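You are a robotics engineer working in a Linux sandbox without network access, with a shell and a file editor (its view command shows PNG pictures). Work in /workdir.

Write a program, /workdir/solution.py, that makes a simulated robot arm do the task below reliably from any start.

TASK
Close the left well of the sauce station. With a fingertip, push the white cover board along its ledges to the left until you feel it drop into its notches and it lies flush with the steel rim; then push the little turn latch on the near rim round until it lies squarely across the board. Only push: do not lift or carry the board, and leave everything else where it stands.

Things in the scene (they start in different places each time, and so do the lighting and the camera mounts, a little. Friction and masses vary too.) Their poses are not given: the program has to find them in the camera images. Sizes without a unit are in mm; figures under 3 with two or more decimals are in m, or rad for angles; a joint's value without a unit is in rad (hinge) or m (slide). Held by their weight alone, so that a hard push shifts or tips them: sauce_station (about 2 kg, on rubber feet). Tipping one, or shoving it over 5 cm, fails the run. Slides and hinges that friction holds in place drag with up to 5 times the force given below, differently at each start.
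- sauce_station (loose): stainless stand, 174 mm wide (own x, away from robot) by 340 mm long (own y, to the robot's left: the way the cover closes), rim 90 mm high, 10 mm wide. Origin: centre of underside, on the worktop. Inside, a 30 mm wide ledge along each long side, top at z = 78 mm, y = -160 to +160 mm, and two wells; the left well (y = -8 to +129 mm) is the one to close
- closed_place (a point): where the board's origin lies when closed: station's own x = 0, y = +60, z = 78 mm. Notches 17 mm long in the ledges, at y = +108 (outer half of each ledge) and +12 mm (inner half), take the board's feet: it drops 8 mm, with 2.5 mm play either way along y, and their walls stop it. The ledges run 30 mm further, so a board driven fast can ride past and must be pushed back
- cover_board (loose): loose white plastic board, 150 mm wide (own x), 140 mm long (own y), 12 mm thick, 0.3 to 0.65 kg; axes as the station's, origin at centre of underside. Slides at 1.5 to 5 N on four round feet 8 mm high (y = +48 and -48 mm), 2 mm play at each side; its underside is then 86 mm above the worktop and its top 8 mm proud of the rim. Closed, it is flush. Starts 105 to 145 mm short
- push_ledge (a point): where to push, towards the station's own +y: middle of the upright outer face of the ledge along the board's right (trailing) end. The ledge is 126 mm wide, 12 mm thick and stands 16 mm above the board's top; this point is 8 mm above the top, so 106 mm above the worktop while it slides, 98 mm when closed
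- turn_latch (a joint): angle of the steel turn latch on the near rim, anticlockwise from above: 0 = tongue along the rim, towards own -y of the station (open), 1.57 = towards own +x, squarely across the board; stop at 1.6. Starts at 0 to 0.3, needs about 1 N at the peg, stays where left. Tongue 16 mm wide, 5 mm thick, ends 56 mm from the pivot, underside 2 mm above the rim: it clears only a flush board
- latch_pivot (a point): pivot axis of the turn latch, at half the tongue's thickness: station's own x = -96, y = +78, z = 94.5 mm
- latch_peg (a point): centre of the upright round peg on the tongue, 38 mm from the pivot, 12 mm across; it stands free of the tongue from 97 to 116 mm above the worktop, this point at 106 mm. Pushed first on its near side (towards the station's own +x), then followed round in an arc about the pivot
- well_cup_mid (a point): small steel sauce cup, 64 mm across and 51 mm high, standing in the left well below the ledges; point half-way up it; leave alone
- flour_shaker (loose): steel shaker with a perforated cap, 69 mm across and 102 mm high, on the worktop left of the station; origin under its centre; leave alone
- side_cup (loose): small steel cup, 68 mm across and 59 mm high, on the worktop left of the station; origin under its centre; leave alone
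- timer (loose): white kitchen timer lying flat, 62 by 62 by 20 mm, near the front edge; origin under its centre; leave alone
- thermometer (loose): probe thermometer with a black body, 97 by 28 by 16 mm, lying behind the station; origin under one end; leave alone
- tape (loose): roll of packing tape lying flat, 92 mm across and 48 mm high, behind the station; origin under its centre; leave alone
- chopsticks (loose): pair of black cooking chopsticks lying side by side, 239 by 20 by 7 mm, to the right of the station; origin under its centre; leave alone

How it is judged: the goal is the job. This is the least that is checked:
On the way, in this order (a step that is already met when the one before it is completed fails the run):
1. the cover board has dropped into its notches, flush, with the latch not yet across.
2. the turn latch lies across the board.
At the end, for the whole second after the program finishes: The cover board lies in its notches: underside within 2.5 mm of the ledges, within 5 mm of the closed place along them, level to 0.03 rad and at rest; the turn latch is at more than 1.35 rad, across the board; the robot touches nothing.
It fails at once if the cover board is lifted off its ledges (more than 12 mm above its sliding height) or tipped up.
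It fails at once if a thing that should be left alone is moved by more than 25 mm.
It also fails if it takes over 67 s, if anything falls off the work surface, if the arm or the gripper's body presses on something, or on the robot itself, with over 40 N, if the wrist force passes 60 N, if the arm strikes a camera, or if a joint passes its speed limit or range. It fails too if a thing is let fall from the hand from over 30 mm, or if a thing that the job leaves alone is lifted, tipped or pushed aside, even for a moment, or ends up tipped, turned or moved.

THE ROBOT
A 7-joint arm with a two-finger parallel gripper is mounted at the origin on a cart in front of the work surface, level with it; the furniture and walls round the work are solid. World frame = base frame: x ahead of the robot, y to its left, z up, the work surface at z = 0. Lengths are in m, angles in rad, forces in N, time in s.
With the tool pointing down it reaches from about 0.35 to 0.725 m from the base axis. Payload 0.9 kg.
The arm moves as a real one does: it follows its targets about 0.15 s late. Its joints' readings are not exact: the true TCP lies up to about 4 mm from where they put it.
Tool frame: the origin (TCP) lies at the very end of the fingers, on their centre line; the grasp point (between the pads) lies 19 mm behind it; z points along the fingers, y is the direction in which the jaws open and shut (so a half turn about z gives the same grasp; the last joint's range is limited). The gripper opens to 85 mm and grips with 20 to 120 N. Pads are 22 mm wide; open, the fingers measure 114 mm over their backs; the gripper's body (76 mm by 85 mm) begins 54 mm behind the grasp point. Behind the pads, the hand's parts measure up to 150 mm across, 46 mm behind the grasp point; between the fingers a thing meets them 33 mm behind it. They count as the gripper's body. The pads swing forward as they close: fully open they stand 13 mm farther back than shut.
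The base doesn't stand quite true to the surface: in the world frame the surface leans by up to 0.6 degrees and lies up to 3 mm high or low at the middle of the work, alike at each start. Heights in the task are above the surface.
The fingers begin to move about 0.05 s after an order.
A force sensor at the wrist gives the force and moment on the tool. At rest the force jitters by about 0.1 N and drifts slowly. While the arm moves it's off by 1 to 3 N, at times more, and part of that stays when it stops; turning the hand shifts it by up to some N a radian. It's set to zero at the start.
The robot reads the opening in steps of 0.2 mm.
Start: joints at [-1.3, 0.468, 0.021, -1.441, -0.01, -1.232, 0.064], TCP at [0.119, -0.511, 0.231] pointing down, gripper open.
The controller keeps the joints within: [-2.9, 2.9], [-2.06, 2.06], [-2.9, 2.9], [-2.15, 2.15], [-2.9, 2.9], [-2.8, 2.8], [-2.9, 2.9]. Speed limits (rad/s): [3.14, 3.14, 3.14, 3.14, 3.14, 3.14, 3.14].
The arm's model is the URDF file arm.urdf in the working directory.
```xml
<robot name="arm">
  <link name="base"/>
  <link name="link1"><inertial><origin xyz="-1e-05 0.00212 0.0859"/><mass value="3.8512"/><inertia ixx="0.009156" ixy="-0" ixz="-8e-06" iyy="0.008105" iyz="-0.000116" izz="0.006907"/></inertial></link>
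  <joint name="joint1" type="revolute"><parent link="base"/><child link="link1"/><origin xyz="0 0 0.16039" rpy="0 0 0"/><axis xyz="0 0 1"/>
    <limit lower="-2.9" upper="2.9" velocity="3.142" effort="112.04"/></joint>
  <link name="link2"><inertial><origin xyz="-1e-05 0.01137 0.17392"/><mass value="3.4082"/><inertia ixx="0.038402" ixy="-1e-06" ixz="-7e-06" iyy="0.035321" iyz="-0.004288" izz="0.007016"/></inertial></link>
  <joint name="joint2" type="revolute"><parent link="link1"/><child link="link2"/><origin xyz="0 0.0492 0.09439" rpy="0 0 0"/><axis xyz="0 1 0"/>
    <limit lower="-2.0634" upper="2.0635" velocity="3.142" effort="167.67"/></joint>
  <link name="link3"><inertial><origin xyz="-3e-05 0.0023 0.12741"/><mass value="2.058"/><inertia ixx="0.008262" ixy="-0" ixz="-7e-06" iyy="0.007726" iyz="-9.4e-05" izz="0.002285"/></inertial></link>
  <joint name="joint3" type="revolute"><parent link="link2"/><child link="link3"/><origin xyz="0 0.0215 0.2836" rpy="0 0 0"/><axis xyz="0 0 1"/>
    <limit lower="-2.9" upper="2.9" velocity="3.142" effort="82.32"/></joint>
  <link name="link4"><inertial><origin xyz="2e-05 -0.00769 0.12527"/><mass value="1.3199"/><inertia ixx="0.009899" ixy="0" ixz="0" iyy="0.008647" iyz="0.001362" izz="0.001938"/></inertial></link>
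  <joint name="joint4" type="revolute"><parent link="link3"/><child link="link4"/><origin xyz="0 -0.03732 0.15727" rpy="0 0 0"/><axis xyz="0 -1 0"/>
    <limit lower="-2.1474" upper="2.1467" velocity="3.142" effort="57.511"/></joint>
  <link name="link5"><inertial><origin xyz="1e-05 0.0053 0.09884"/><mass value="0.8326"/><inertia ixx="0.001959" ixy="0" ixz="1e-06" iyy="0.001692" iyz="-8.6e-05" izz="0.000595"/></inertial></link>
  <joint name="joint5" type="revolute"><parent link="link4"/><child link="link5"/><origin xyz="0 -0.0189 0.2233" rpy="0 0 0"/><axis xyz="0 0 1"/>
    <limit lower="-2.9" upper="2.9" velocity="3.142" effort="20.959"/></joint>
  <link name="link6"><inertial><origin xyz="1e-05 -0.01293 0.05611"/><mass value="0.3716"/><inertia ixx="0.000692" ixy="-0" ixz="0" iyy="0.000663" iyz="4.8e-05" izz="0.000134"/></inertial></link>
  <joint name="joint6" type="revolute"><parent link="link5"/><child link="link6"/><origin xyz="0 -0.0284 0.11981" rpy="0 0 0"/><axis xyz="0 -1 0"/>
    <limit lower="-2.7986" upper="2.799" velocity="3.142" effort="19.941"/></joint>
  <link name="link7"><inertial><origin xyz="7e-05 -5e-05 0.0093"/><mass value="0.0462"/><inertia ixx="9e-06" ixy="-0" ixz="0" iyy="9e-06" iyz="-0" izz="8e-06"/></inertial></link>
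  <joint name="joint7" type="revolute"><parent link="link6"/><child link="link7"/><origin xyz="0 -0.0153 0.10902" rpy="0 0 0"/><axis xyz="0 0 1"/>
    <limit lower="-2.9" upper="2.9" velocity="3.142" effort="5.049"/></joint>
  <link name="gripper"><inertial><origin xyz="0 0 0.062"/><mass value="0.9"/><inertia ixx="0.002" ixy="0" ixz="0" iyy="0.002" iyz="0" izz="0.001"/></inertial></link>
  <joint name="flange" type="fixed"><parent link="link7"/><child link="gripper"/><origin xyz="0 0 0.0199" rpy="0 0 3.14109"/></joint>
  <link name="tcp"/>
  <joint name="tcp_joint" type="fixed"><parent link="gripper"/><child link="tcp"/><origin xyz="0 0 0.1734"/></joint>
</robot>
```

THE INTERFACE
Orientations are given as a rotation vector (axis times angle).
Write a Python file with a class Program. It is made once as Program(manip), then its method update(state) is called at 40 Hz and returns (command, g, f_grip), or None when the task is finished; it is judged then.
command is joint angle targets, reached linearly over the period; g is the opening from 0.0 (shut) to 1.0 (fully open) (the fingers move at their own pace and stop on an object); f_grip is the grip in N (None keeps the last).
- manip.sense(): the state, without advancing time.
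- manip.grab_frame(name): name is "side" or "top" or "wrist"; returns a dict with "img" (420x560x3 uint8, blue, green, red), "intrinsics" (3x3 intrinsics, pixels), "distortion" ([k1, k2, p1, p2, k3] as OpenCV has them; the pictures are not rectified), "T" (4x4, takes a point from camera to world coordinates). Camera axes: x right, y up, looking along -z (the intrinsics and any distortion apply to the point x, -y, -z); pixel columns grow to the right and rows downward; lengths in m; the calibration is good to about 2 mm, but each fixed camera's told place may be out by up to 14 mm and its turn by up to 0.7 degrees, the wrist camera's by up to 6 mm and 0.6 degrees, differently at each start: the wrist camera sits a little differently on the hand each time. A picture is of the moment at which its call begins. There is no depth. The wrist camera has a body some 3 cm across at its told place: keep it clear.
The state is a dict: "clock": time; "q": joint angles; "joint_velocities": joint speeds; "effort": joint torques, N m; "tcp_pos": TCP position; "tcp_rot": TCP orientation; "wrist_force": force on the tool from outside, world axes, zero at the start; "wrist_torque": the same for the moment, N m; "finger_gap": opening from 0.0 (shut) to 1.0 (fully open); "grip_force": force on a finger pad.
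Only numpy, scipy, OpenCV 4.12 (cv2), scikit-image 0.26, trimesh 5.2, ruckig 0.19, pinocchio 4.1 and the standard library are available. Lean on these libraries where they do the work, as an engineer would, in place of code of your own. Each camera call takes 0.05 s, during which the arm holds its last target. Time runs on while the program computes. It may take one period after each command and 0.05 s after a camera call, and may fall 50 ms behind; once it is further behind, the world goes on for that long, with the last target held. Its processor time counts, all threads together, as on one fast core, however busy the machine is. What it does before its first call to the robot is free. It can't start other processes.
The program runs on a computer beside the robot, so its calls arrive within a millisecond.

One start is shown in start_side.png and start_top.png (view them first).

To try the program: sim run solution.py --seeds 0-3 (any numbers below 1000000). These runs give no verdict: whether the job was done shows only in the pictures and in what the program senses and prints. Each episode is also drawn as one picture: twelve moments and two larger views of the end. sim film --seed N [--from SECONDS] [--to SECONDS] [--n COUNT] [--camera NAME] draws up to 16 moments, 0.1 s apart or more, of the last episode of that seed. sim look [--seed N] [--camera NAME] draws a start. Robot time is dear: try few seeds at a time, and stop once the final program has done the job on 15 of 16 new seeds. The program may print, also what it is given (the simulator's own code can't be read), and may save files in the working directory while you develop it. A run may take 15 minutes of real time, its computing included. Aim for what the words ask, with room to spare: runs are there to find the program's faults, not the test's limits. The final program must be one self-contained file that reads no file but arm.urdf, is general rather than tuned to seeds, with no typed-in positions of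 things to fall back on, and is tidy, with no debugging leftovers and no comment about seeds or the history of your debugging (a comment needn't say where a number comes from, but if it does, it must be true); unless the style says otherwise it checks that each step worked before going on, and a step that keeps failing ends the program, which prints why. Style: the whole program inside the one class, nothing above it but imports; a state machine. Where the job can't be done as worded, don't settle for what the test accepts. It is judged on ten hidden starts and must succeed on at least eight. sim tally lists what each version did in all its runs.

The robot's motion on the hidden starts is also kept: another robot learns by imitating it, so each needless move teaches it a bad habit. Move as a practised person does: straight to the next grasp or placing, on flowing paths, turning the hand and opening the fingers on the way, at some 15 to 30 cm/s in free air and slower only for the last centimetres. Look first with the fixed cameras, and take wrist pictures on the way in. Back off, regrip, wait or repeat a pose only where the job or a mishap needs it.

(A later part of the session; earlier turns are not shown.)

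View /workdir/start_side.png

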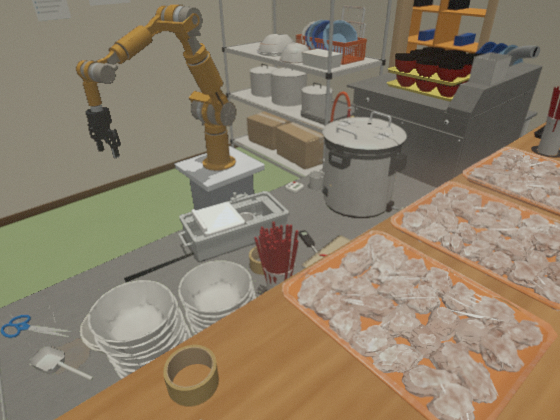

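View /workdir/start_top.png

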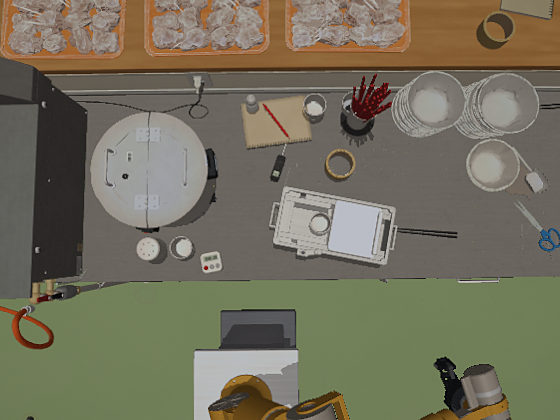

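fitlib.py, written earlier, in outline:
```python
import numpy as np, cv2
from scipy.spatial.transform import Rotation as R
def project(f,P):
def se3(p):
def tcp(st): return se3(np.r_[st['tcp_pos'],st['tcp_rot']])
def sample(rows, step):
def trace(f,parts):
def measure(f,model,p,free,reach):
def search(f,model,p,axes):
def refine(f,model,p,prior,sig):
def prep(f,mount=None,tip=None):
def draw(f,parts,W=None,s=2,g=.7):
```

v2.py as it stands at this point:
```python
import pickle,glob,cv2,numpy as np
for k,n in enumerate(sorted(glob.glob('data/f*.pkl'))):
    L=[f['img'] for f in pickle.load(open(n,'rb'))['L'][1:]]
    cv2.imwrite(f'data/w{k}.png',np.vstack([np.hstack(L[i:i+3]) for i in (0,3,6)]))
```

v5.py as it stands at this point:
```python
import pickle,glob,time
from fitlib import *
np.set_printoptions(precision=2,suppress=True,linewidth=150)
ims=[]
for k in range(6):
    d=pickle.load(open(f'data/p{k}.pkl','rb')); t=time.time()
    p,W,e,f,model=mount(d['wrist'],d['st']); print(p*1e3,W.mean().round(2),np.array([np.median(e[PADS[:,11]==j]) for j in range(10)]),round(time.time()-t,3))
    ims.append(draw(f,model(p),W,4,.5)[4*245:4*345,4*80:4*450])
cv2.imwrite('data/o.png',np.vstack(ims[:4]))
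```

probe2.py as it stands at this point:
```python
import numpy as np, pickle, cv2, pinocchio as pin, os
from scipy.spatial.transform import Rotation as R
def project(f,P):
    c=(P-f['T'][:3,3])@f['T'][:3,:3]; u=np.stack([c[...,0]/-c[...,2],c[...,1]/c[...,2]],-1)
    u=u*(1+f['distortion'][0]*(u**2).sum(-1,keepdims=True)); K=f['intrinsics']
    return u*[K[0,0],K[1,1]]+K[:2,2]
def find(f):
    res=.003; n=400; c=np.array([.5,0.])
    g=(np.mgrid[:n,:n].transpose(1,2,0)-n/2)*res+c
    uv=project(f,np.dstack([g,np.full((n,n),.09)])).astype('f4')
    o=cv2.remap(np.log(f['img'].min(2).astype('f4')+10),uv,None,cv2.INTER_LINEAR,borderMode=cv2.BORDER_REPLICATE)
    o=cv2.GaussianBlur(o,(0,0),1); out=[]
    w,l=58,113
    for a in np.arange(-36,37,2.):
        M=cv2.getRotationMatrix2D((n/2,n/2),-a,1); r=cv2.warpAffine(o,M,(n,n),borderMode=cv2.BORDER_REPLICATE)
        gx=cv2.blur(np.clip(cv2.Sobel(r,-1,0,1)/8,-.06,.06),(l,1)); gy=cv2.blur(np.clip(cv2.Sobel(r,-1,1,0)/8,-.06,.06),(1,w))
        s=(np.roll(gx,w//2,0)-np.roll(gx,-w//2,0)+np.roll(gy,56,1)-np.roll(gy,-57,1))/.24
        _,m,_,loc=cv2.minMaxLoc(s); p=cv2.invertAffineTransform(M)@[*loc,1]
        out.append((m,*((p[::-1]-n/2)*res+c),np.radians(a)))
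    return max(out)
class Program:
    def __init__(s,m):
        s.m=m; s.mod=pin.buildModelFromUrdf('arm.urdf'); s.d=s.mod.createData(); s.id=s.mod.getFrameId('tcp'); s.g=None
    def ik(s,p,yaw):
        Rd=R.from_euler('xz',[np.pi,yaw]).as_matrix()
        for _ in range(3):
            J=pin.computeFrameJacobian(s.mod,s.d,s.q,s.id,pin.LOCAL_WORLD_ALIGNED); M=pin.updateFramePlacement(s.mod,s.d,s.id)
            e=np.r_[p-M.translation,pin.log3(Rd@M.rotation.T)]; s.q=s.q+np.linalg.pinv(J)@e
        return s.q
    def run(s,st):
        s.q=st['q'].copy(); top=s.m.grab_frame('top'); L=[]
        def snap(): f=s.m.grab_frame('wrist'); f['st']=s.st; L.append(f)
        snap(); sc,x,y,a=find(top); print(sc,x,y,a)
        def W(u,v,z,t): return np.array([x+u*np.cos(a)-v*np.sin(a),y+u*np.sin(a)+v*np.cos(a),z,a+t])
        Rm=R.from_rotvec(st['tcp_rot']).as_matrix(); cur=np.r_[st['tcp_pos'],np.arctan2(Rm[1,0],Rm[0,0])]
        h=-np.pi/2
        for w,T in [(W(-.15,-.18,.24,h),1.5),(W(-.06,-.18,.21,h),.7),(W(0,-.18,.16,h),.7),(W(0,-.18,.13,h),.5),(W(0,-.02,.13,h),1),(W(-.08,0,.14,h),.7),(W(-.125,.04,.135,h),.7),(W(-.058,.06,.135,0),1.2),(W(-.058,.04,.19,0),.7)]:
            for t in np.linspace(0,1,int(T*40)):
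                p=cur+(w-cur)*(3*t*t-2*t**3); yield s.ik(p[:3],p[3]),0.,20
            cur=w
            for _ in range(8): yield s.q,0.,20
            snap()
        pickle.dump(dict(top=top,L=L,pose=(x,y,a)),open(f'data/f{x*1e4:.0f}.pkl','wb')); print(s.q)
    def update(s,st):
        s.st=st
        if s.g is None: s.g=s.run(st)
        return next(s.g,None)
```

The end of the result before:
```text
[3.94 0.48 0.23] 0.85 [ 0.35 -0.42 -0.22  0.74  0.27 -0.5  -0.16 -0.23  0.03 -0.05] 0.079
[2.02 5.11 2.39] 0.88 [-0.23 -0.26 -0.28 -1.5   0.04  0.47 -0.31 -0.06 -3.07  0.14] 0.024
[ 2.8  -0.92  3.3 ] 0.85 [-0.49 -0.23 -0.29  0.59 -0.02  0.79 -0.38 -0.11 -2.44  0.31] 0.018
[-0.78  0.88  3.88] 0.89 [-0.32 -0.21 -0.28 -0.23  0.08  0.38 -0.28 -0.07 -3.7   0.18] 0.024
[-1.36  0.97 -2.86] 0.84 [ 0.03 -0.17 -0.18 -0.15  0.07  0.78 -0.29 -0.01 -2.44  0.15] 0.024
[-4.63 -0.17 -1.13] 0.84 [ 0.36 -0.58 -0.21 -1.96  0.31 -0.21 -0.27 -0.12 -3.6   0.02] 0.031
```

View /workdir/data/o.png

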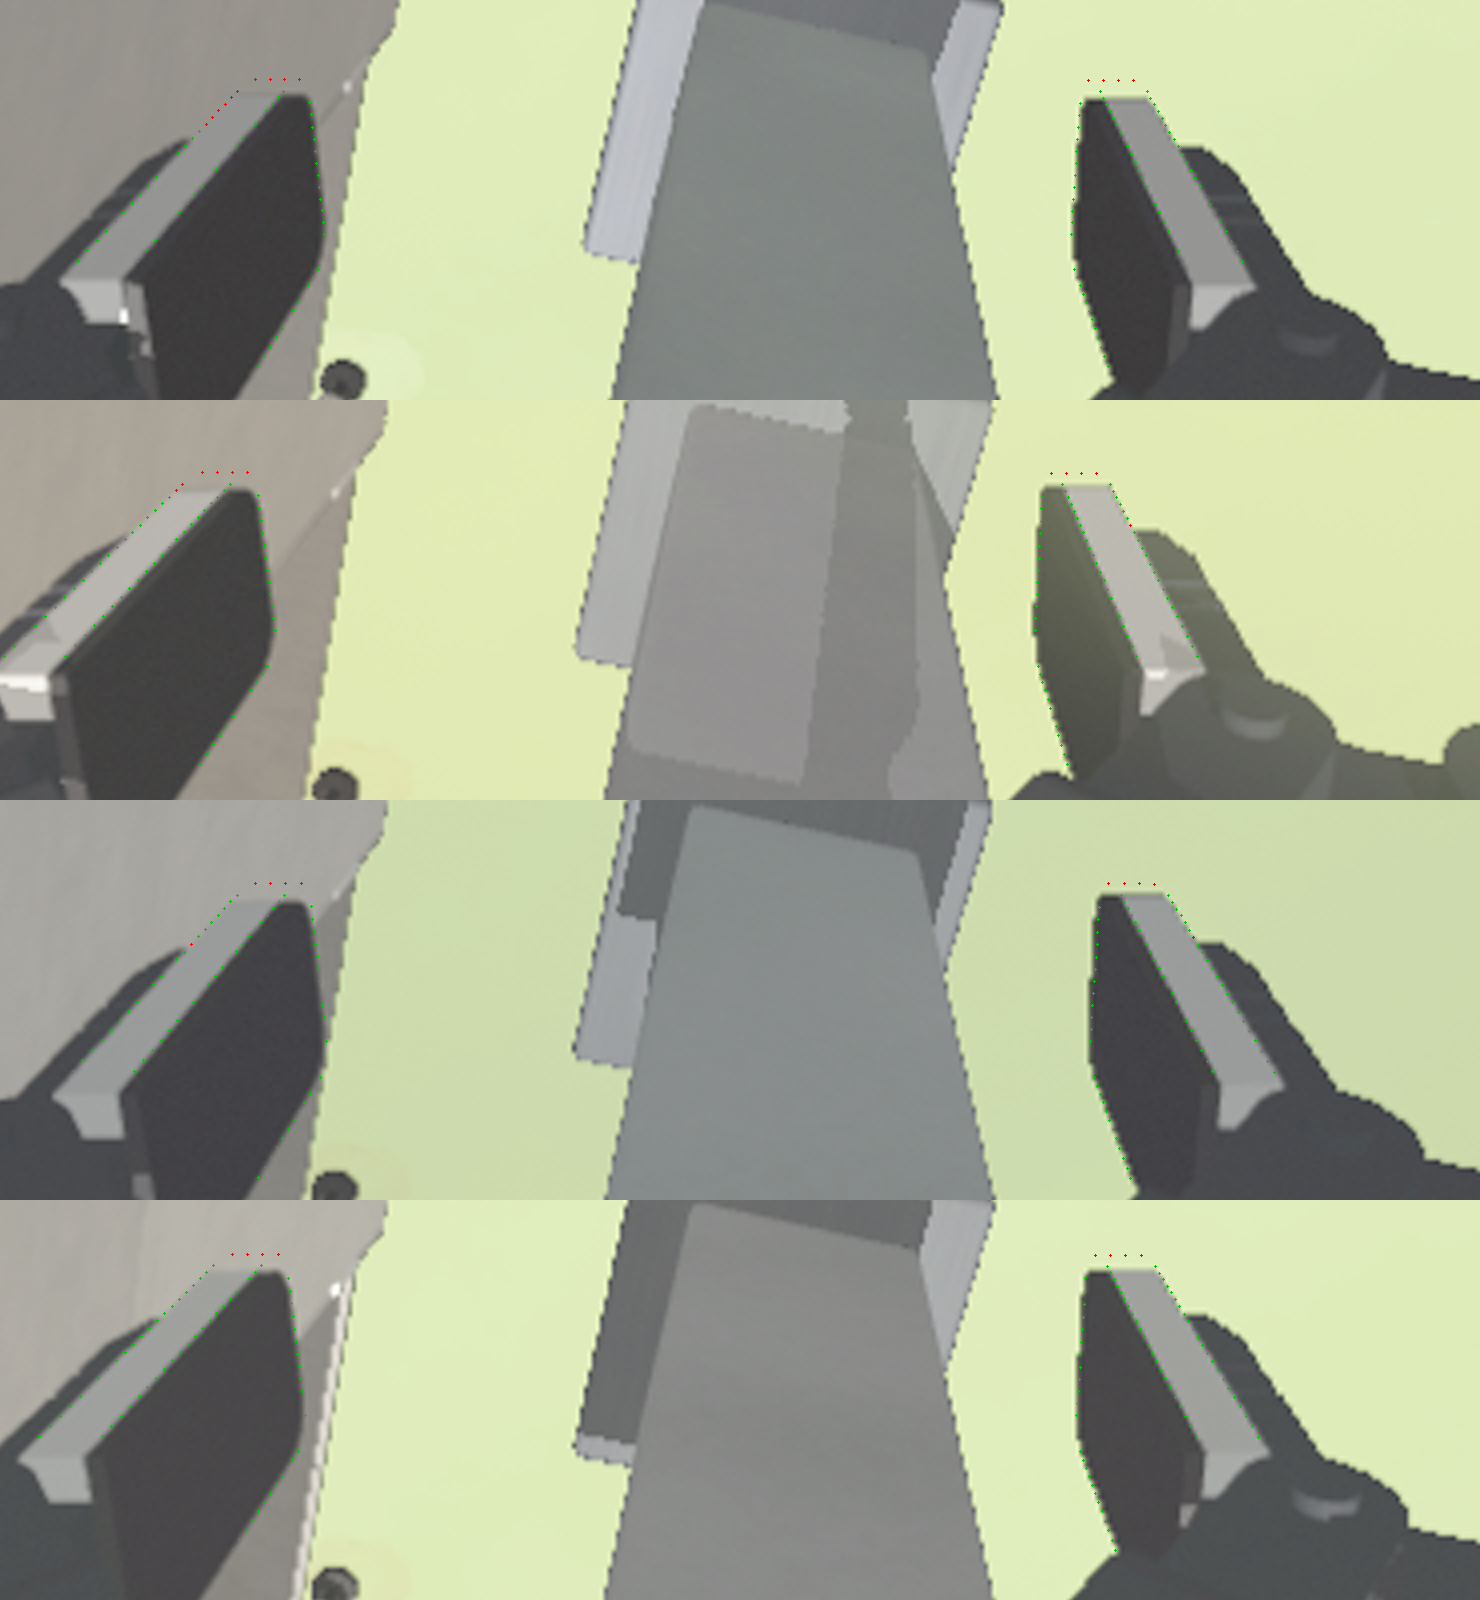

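```bash
cd /workdir; cat > v6.py <<'E'
import pickle,glob,time
from fitlib import *
import fitlib
np.set_printoptions(precision=2,suppress=True,linewidth=150)
def pads(h,y0,y1,y2,L,z=-13):
    E=[]
    for s in (-1,1):
      for a,b,o,pol,n in [((8,s*y0,z),(-8,s*y0,z),(0,-s,0),-1,10),((-h,s*y0,z-2),(-h,s*y0,z-20),(0,-s,0),-1,10),
   ((h,s*y1,z-2),(h,s*y1,z-35),(0,s,0),-1,15),((h,s*43,z),(h,s*48.5,z),(1,0,0),0,8),((h,s*y2,z-2),(h,s*y2,z-35),(0,s,0),0,15)]:
        e=sample([(a,b,o,0,pol)],np.linalg.norm(np.subtract(a,b))/n); e[:,11]=len(E); E.append(e)
    return np.vstack(E)
for k in range(6):
    d=pickle.load(open(f'data/p{k}.pkl','rb')); p,W,e,f,_=mount(d['wrist'],d['st']); T=tcp(d['st'])
    model=lambda p:[(pads(*p[6:9]*1e3,p[9]*1e3,37),T@se3(np.r_[-p[:3],p[3:6]]))]
    p0=np.r_[p,0,0,0,.010,.0425,.044,.049]; pr=p0.copy(); pr[:3]=0
    sig=np.r_[[.004]*3,[.005]*3,.002,0,.001,.001]
    p,W,seen,e=refine(f,model,p0,pr,sig); p,W,seen,e=refine(f,model,p,pr,sig); E=model(p)[0][0]
    print(p*1e3,W.mean().round(2),np.array([np.median(e[E[:,11]==j]) for j in range(10)]))
E
python3 v6.py
```

```text
[ 4.3   0.5   1.4  -2.04 -0.49  1.71 10.32 42.5  44.54 49.73] 0.84 [ 1.42  0.26  0.2  -0.88  0.54  0.07 -0.16 -0.03 -0.93 -0.05]
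[ 2.32  5.17  2.65 -0.83 -0.53  1.18 10.44 42.5  44.46 49.66] 0.87 [ 0.24  0.31  0.12 -2.56  0.32  0.42 -0.42 -0.   -0.75 -0.07]
[ 3.12 -0.8   3.5   1.05 -0.33 -0.4  10.39 42.5  44.53 49.74] 0.88 [-0.05  0.23  0.08 -2.48  0.11  0.64 -0.22  0.1  -0.38  0.14]
[-0.25  0.99  4.32 -0.39 -0.86  0.38 10.25 42.5  44.78 50.02] 0.89 [ 0.4   0.29  0.25 -1.36  0.38  0.33 -0.47  0.01 -0.56  0.05]
[-1.02  1.04 -2.62 -0.51 -0.62  0.42 10.48 42.5  44.51 49.67] 0.85 [ 0.47  0.2   0.15 -1.93  0.22  0.67 -0.38  0.03 -0.38  0.09]
[-4.27 -0.17 -0.57 -1.61 -0.92  2.07 10.37 42.5  44.6  49.78] 0.84 [ 0.93  0.06  0.19 -0.84  0.53  0.11 -0.21 -0.01 -0.86  0.03]
```

```bash
cd /workdir; cat >> fitlib.py <<'E'
PADS=sample([e for s in (-1,1) for e in [((9,s*42.5,-13),(-9,s*42.5,-13),(0,-s,0),0,-1),((-10.4,s*42.5,-15),(-10.4,s*42.5,-33),(0,-s,0),0,-1),
   ((10.4,s*44.5,-15),(10.4,s*44.5,-48),(0,s,0),0,-1),((9.8,s*43,-13),(9.8,s*49,-13),(1,0,0),0,0),((10.4,s*49.7,-15),(10.4,s*49.7,-48),(0,s,0),0,0)]],1.5)
def rect(hx,hy,z,r,pol,cut,sgn=1):
    x,y,z=hx-sgn*r,hy-sgn*r,z-r
    return [((s*x,cut-hy,z),(s*x,hy-cut,z),(s*sgn,0,0),r,pol) for s in (-1,1)]+[((cut-hx,s*y,z),(hx-cut,s*y,z),(0,s*sgn,0),r,pol) for s in (-1,1)]
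RIM=sample(rect(87,170,90,3,0,12)+rect(77,160,90,3,0,12,-1),5)
BOARD=sample(rect(75,70,12,4,1,12)+[((-55,-66,24),(55,-66,24),(0,-1,0),4,0)],5)
def scene(p):
    S=se3(p); return [(RIM,S),(BOARD,S@se3(np.r_[p[6:9],0,0,p[9]]))]
E
cat > v7.py <<'E'
import pickle,glob,time,sys
from fitlib import *
np.set_printoptions(precision=1,suppress=True,linewidth=170)
for k,n in enumerate(sorted(glob.glob('data/f*.pkl'))):
    d=pickle.load(open(n,'rb')); L=d['L']; m=mount(L[0],L[0]['st'])[0]; x,y,a=d['pose']; print('mount',m*1e3,d['pose'])
    p=np.r_[x,y,0,0,0,a,0,-.065,.086,0]; F=[prep(f,m,tcp(f['st'])) for f in L]
    ax=np.arange(-30,31,2)/1e3
    p=search(F[9],lambda p:scene(p)[:1],p,{0:ax,1:ax,5:np.arange(-2,3)*.01}); p=search(F[9],scene,p,{7:ax})
    sig=np.r_[.01,.01,.005,.007,.007,.02,.0015,.01,0,.01]
    p=refine(F[9],scene,p,p,sig)[0]; ims=[]; idx=np.r_[RIM[:,11],BOARD[:,11]+8]
    for i in range(1,10):
        q,W,seen,e=refine(F[i],scene,p,p,sig); print(i,q*1e3,(W.sum()/seen.sum()).round(2),np.array([np.median(e[(idx==j)&(W>.05)]) if ((idx==j)&(W>.05)).sum()>3 else np.nan for j in range(13)]))
        ims.append(draw(F[i],scene(p),None))
    cv2.imwrite(f'data/w{k}.png',np.vstack([np.hstack([ims[i] for i in r]) for r in ((0,2),(4,8))]))
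E
python3 v7.py
```

View /workdir/data/w0.png

```text
mount [2.3 5.2 2.3] (np.float64(0.5364977024801785), np.float64(-0.17788737367690932), np.float64(0.06981317007977318))
1 [ 551.4 -189.5   -8.9    6.6    3.6   59.7    0.2  -54.8   86.     1.4] 0.57 [-0.3 -0.3  0.   nan -0.3  1.1  0.2  nan -0.6  nan  nan  nan -0. ]
2 [ 549.2 -191.4   -0.7    5.7    0.1   56.4   -0.7  -61.6   86.    -0.2] 0.74 [ 0.3 -0.1 -0.1  nan  0.6 -1.2  0.   nan  nan -0.   0.   nan  nan]
3 [ 548.5 -191.6   -0.2    5.6    0.1   55.9   -0.7  -59.4   86.    -1.8] 0.7 [ 0.3 -0.4 -0.3  nan -0.5 -0.9 -0.6  nan  nan  nan -0.   nan -2.1]
4 [ 548.3 -191.5   -0.4    5.9   -0.1   56.8   -0.8  -55.9   86.     0.2] 0.76 [-0.2 -0.3 -0.2  nan -1.5 -1.3 -0.5  nan  nan  nan  nan  nan  nan]
5 [ 547.  -190.9   -1.1    9.3   -1.2   57.    -0.3  -55.6   86.    -0.5] 0.56 [-0.3  0.3  nan  nan -0.7  1.1  nan  nan -0.4 -0.4 -0.   nan  0.2]
6 [ 547.5 -190.8   -1.1    7.    -1.    54.1    0.2  -55.5   86.     0.6] 0.58 [-0.5  0.8  nan  nan -0.9  0.7  nan  nan -0.1  nan  nan -0.1  nan]
7 [ 548.2 -194.3   -3.1    5.5   -0.3   61.9    0.4  -54.2   86.    -1.5] 0.52 [-0.5  nan  nan  nan -1.   nan  nan  nan -0.3  nan  nan  nan  nan]
8 [ 542.9 -188.7   -5.7    5.4   -0.7   61.7    0.6  -60.9   86.     0.4] 0.58 [-0.7  nan  nan -0.8 -1.   nan  nan -1.  -0.2  nan  nan  nan  nan]
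9 [ 545.4 -190.2   -0.9   12.     0.8   58.6   -0.3  -57.2   86.    -0. ] 0.67 [-0.5  nan  1.7  0.6 -0.7  0.1  0.1 -0.  -1.  -0.3 -0.6  nan  0.3]
mount [ 3.1 -0.8  3. ] (np.float64(0.5443679058443937), np.float64(-0.2256446075823285), np.float64(-0.06981317007977318))
1 [ 539.3 -220.9   -0.9   11.7    2.1  -70.8    3.8  -77.8   86.     2.4] 0.52 [ 0.2 -0.4 -0.3  nan -0.8  0.9 -0.8  nan -0.4  1.6  nan  nan -0. ]
2 [ 540.9 -217.8   -8.8   12.9    2.7  -68.1    0.1  -78.    86.     2.3] 0.47 [-0.7 -2.  -0.   nan  nan -1.  -0.2  nan  nan  nan  nan  nan -0. ]
3 [ 540.  -219.1   -4.1   11.9    1.5  -70.9    0.3  -80.9   86.     2.8] 0.53 [-0.1  nan -0.1  nan -1.   0.2 -0.8  nan  nan  nan  nan  nan  0.1]
4 [ 541.5 -221.     0.1   11.     1.8  -73.     0.1  -86.6   86.     1.7] 0.39 [-0.2  nan -0.4  nan  nan  nan -1.4  nan  nan  nan  nan  nan  nan]
5 [ 540.4 -218.5   -0.7   11.9    1.4  -70.2   -0.4  -81.    86.     1.3] 0.52 [ 0.1  0.1  nan  nan -1.7 -2.1  nan  nan -0.4 -0.5 -0.2  nan  nan]
6 [ 540.3 -221.7    0.4   10.9    1.1  -75.1   -1.8  -84.1   86.     2.2] 0.54 [-0.   0.   nan  nan  0.3  1.1  nan  nan  0.2  nan  nan -0.   nan]
7 [ 541.3 -219.6   -3.8   11.5    1.3  -74.3   -1.4  -82.    86.     3.3] 0.54 [-0.7  nan  nan  nan -0.3  nan  nan  nan  0.3  nan  nan  nan  nan]
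8 [ 536.5 -218.4   -3.8   11.     1.9  -65.9    0.3  -79.3   86.    -0.8] 0.55 [-0.2  nan  nan -1.  -1.2 -0.1  nan -1.1 -0.   0.3  nan  nan  nan]
9 [ 537.9 -219.4   -0.9   17.6    2.5  -72.1    0.1  -81.8   86.     2. ] 0.67 [-0.5  0.   1.  -0.9 -1.2 -1.4  0.8 -1.  -0.7 -0.3  0.5  nan -0.7]
mount [4.3 0.6 0.5] (np.float64(0.5445377375702264), np.float64(-0.2429925717632653), np.float64(-0.24434609527920614))
1 [ 535.3 -255.3   -3.4    5.6    2.1 -259.8    0.1  -45.3   86.    -0.4] 0.69 [ 0.1  0.  -0.2  nan  0.1 -2.  -0.   nan -0.2 -0.2  0.3  nan -0.2]
2 [ 534.4 -254.2   -2.2    5.6    1.5 -258.5    0.2  -45.4   86.    -0.6] 0.65 [ 0.  -0.2 -0.1  nan  0.5 -1.1 -0.   nan  nan -0.5  0.2  nan -0.1]
3 [ 532.7 -251.8   -4.8    6.3    0.8 -260.3    0.5  -46.5   86.     0.2] 0.57 [-0.3  nan -0.2  nan -0.7  0.2 -0.1  nan  nan  nan  nan  nan  nan]
4 [ 532.5 -251.9   -4.4    6.3    0.9 -260.4    0.5  -47.    86.    -0. ] 0.51 [-0.5  nan  0.2  nan -0.7  nan  0.   nan  nan  nan  nan  nan  nan]
5 [ 531.  -254.8   -1.5    6.    -0.  -257.8    0.5  -47.8   86.     0.4] 0.6 [-0.4  0.3  nan  nan -1.2  0.4  nan  nan -0.5 -0.4 -0.   nan  nan]
6 [ 530.9 -253.9   -0.8    4.3    0.5 -259.5   -0.6  -46.9   86.    -2.9] 0.63 [-1.  -0.2  nan  nan -0.   1.3  nan  nan  0.4  0.4  nan  0.1  nan]
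7 [ 531.5 -256.    -2.3    5.3    1.2 -258.9    0.7  -45.3   86.    -0.6] 0.85 [-0.1  nan  nan  nan -0.   nan  nan  nan -0.   nan  nan  0.1  nan]
8 [ 530.6 -254.4   -0.7    7.3    1.3 -261.5    0.1  -47.1   86.     3.5] 0.74 [ 0.2  nan  nan  0.  -2.4 -0.2  nan  0.1 -0.6 -0.5  nan  0.   nan]
9 [ 530.5 -253.9   -1.2    8.3    2.  -259.5    0.5  -46.9   86.     0. ] 0.72 [-0.3  0.   nan  0.  -0.8 -1.2  nan -0.1 -0.5 -0.3  nan -0.6 -0.2]
```

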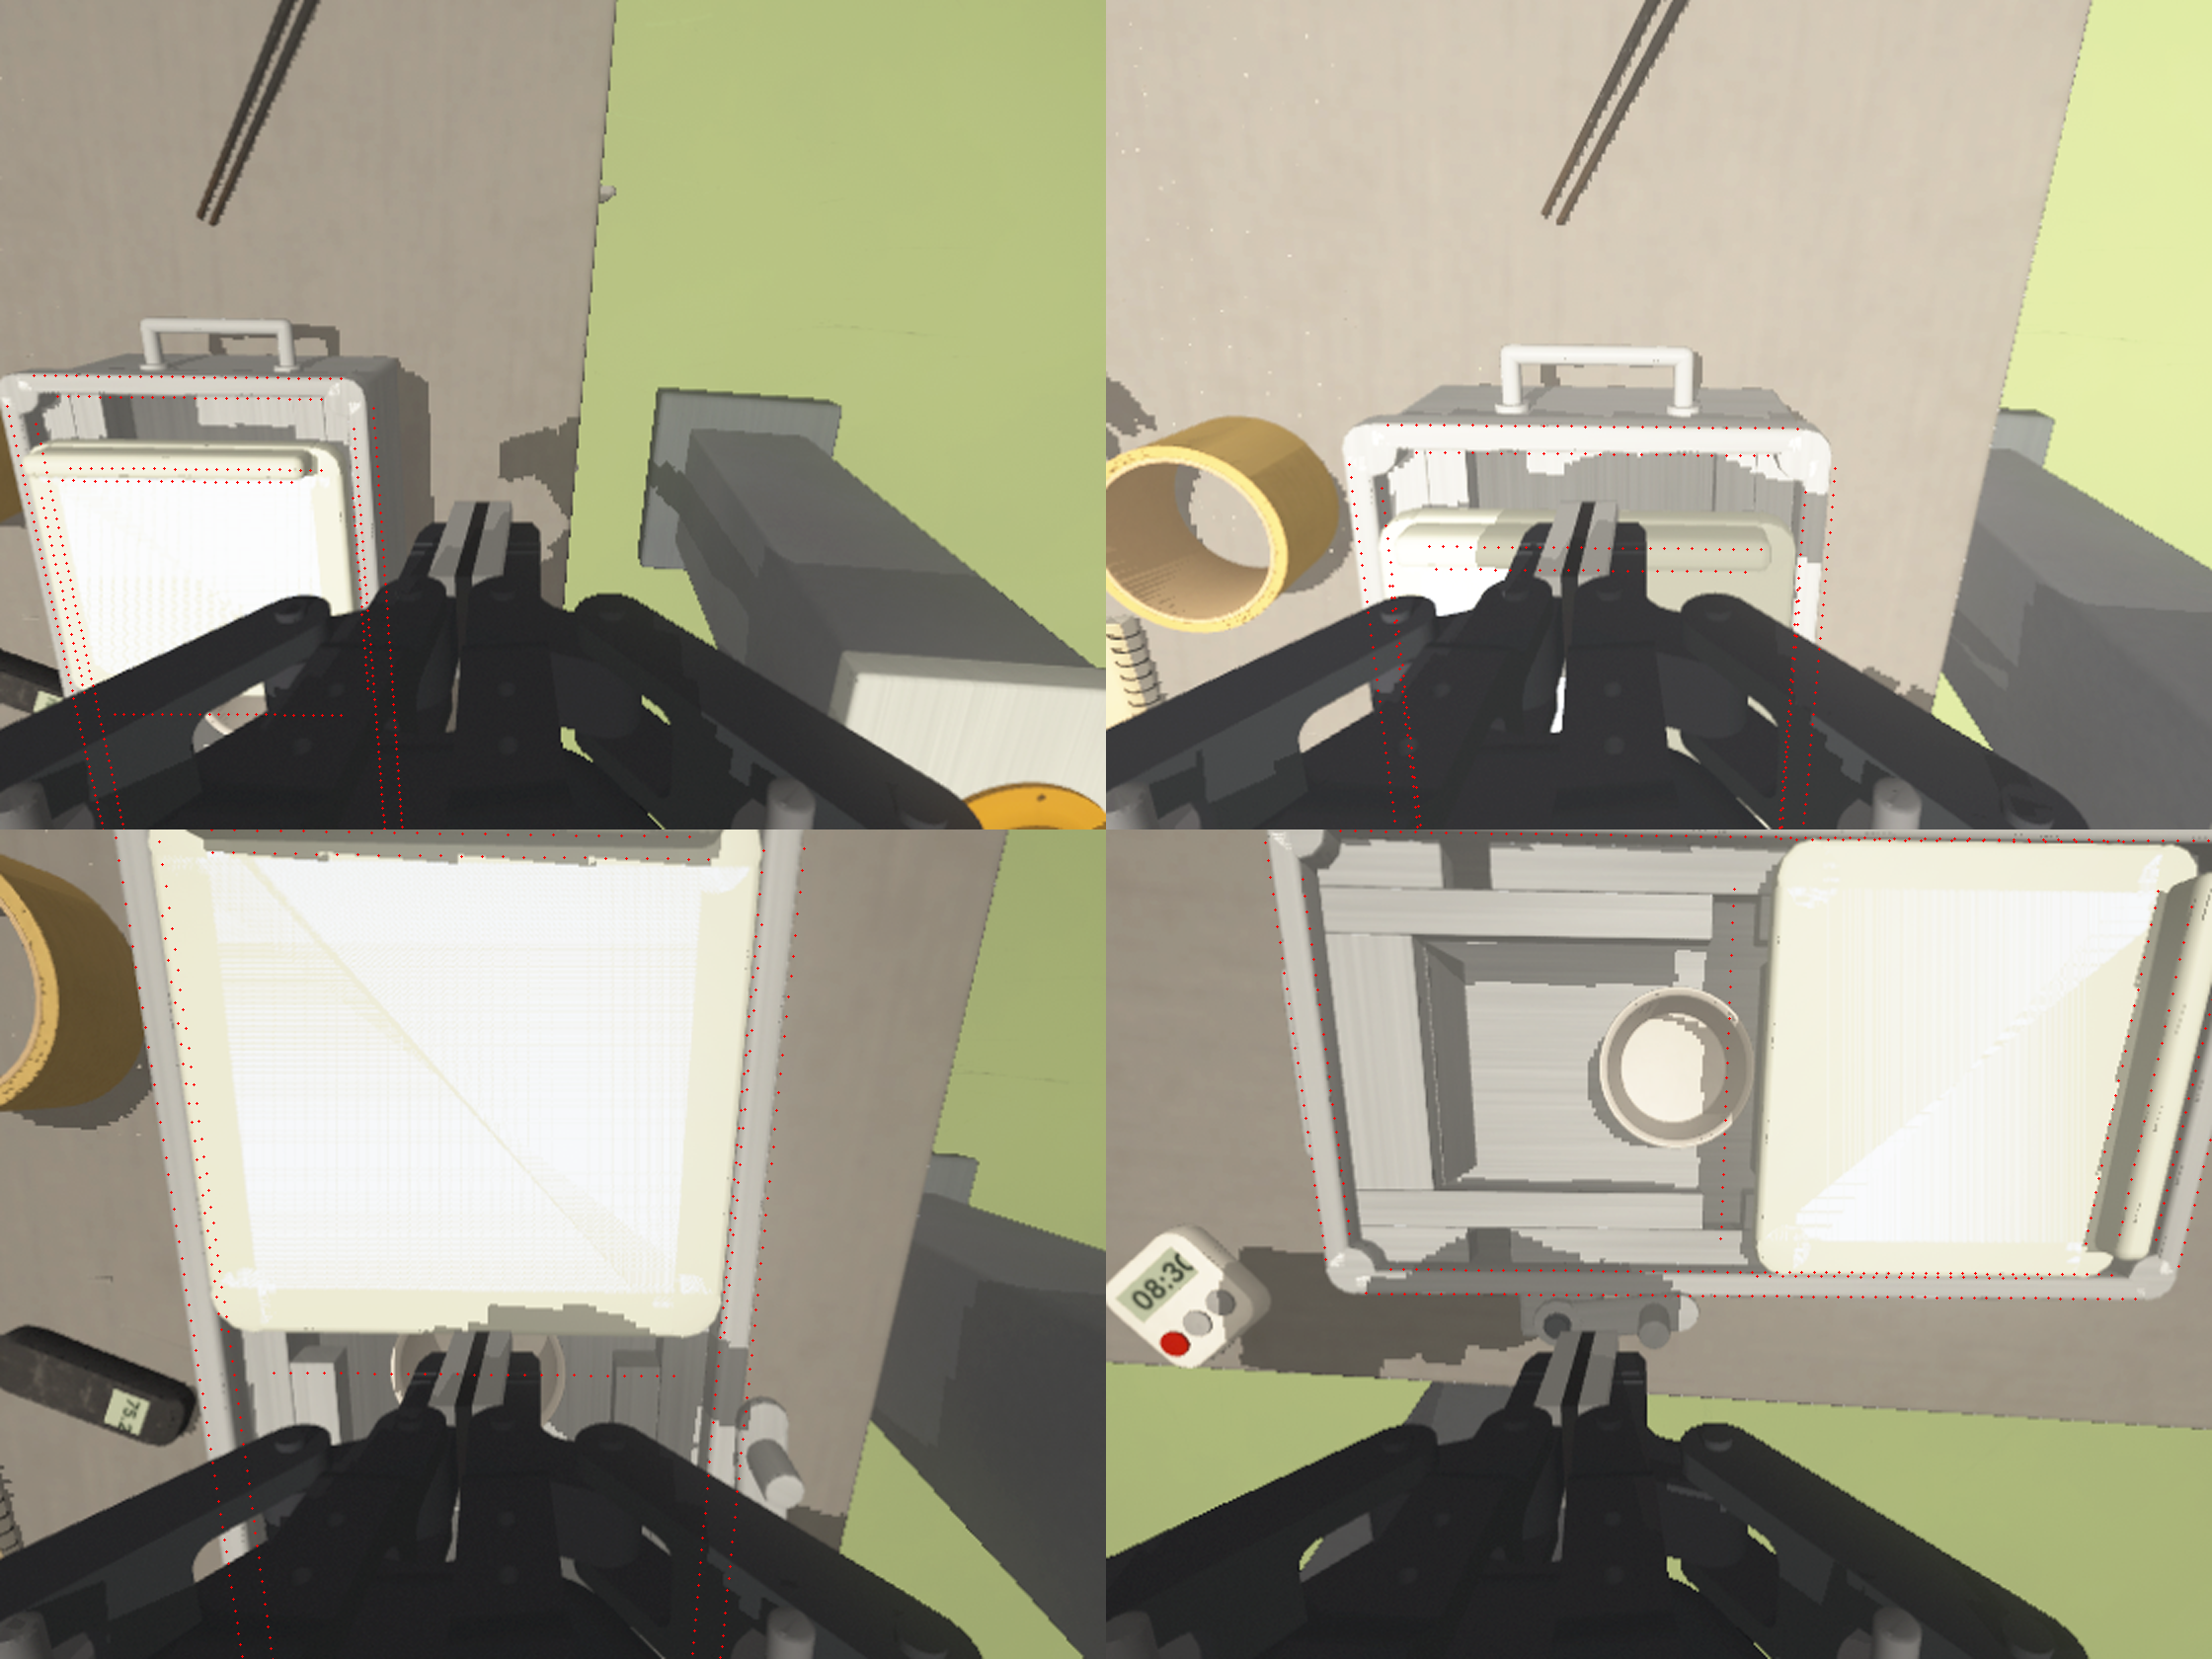

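```bash
cd /workdir; mkdir -p old; mv data/f*.pkl old/; python3 - <<'E'
s=open('probe2.py').read()
a=s.index("        for w,T in [");b=s.index("\n",a)
s=s[:a]+"        for w,T in [(W(-.11,-.2,.23,-.15),1.5),(W(-.05,-.18,.2,0),.5),(W(-.01,-.175,.15,0),.5),(W(0,-.175,.125,0),.4),(W(0,-.025,.13,0),.8),(W(-.08,.01,.14,0),.5),(W(-.12,.04,.135,0),.5),(W(-.07,.0,.23,0),.7),(W(-.058,.05,.14,-h),1.3)]:"+s[b:]
open('probe2.py','w').write(s)
E
sim run probe2.py --seeds 2-6 | grep seed; python3 v2.py
```

View /workdir/data/w0.png

View /workdir/data/w1.png

View /workdir/data/w4.png

```text
seed 2: ran (10.49 s, 0.14 s of it while the program computed)
seed 3: ran (10.45 s, 0.1 s of it while the program computed)
seed 4: ran (10.41 s, 0.06 s of it while the program computed)
seed 5: ran (10.46 s, 0.11 s of it while the program computed)
seed 6: ran (10.35 s)
seed 2 drawn, picture: /workdir/pics/film_14_2.png
seed 3 drawn, picture: /workdir/pics/film_14_3.png
seed 4 drawn, picture: /workdir/pics/film_14_4.png
seed 5 drawn, picture: /workdir/pics/film_14_5.png
seed 6 drawn, picture: /workdir/pics/film_14_6.png
```

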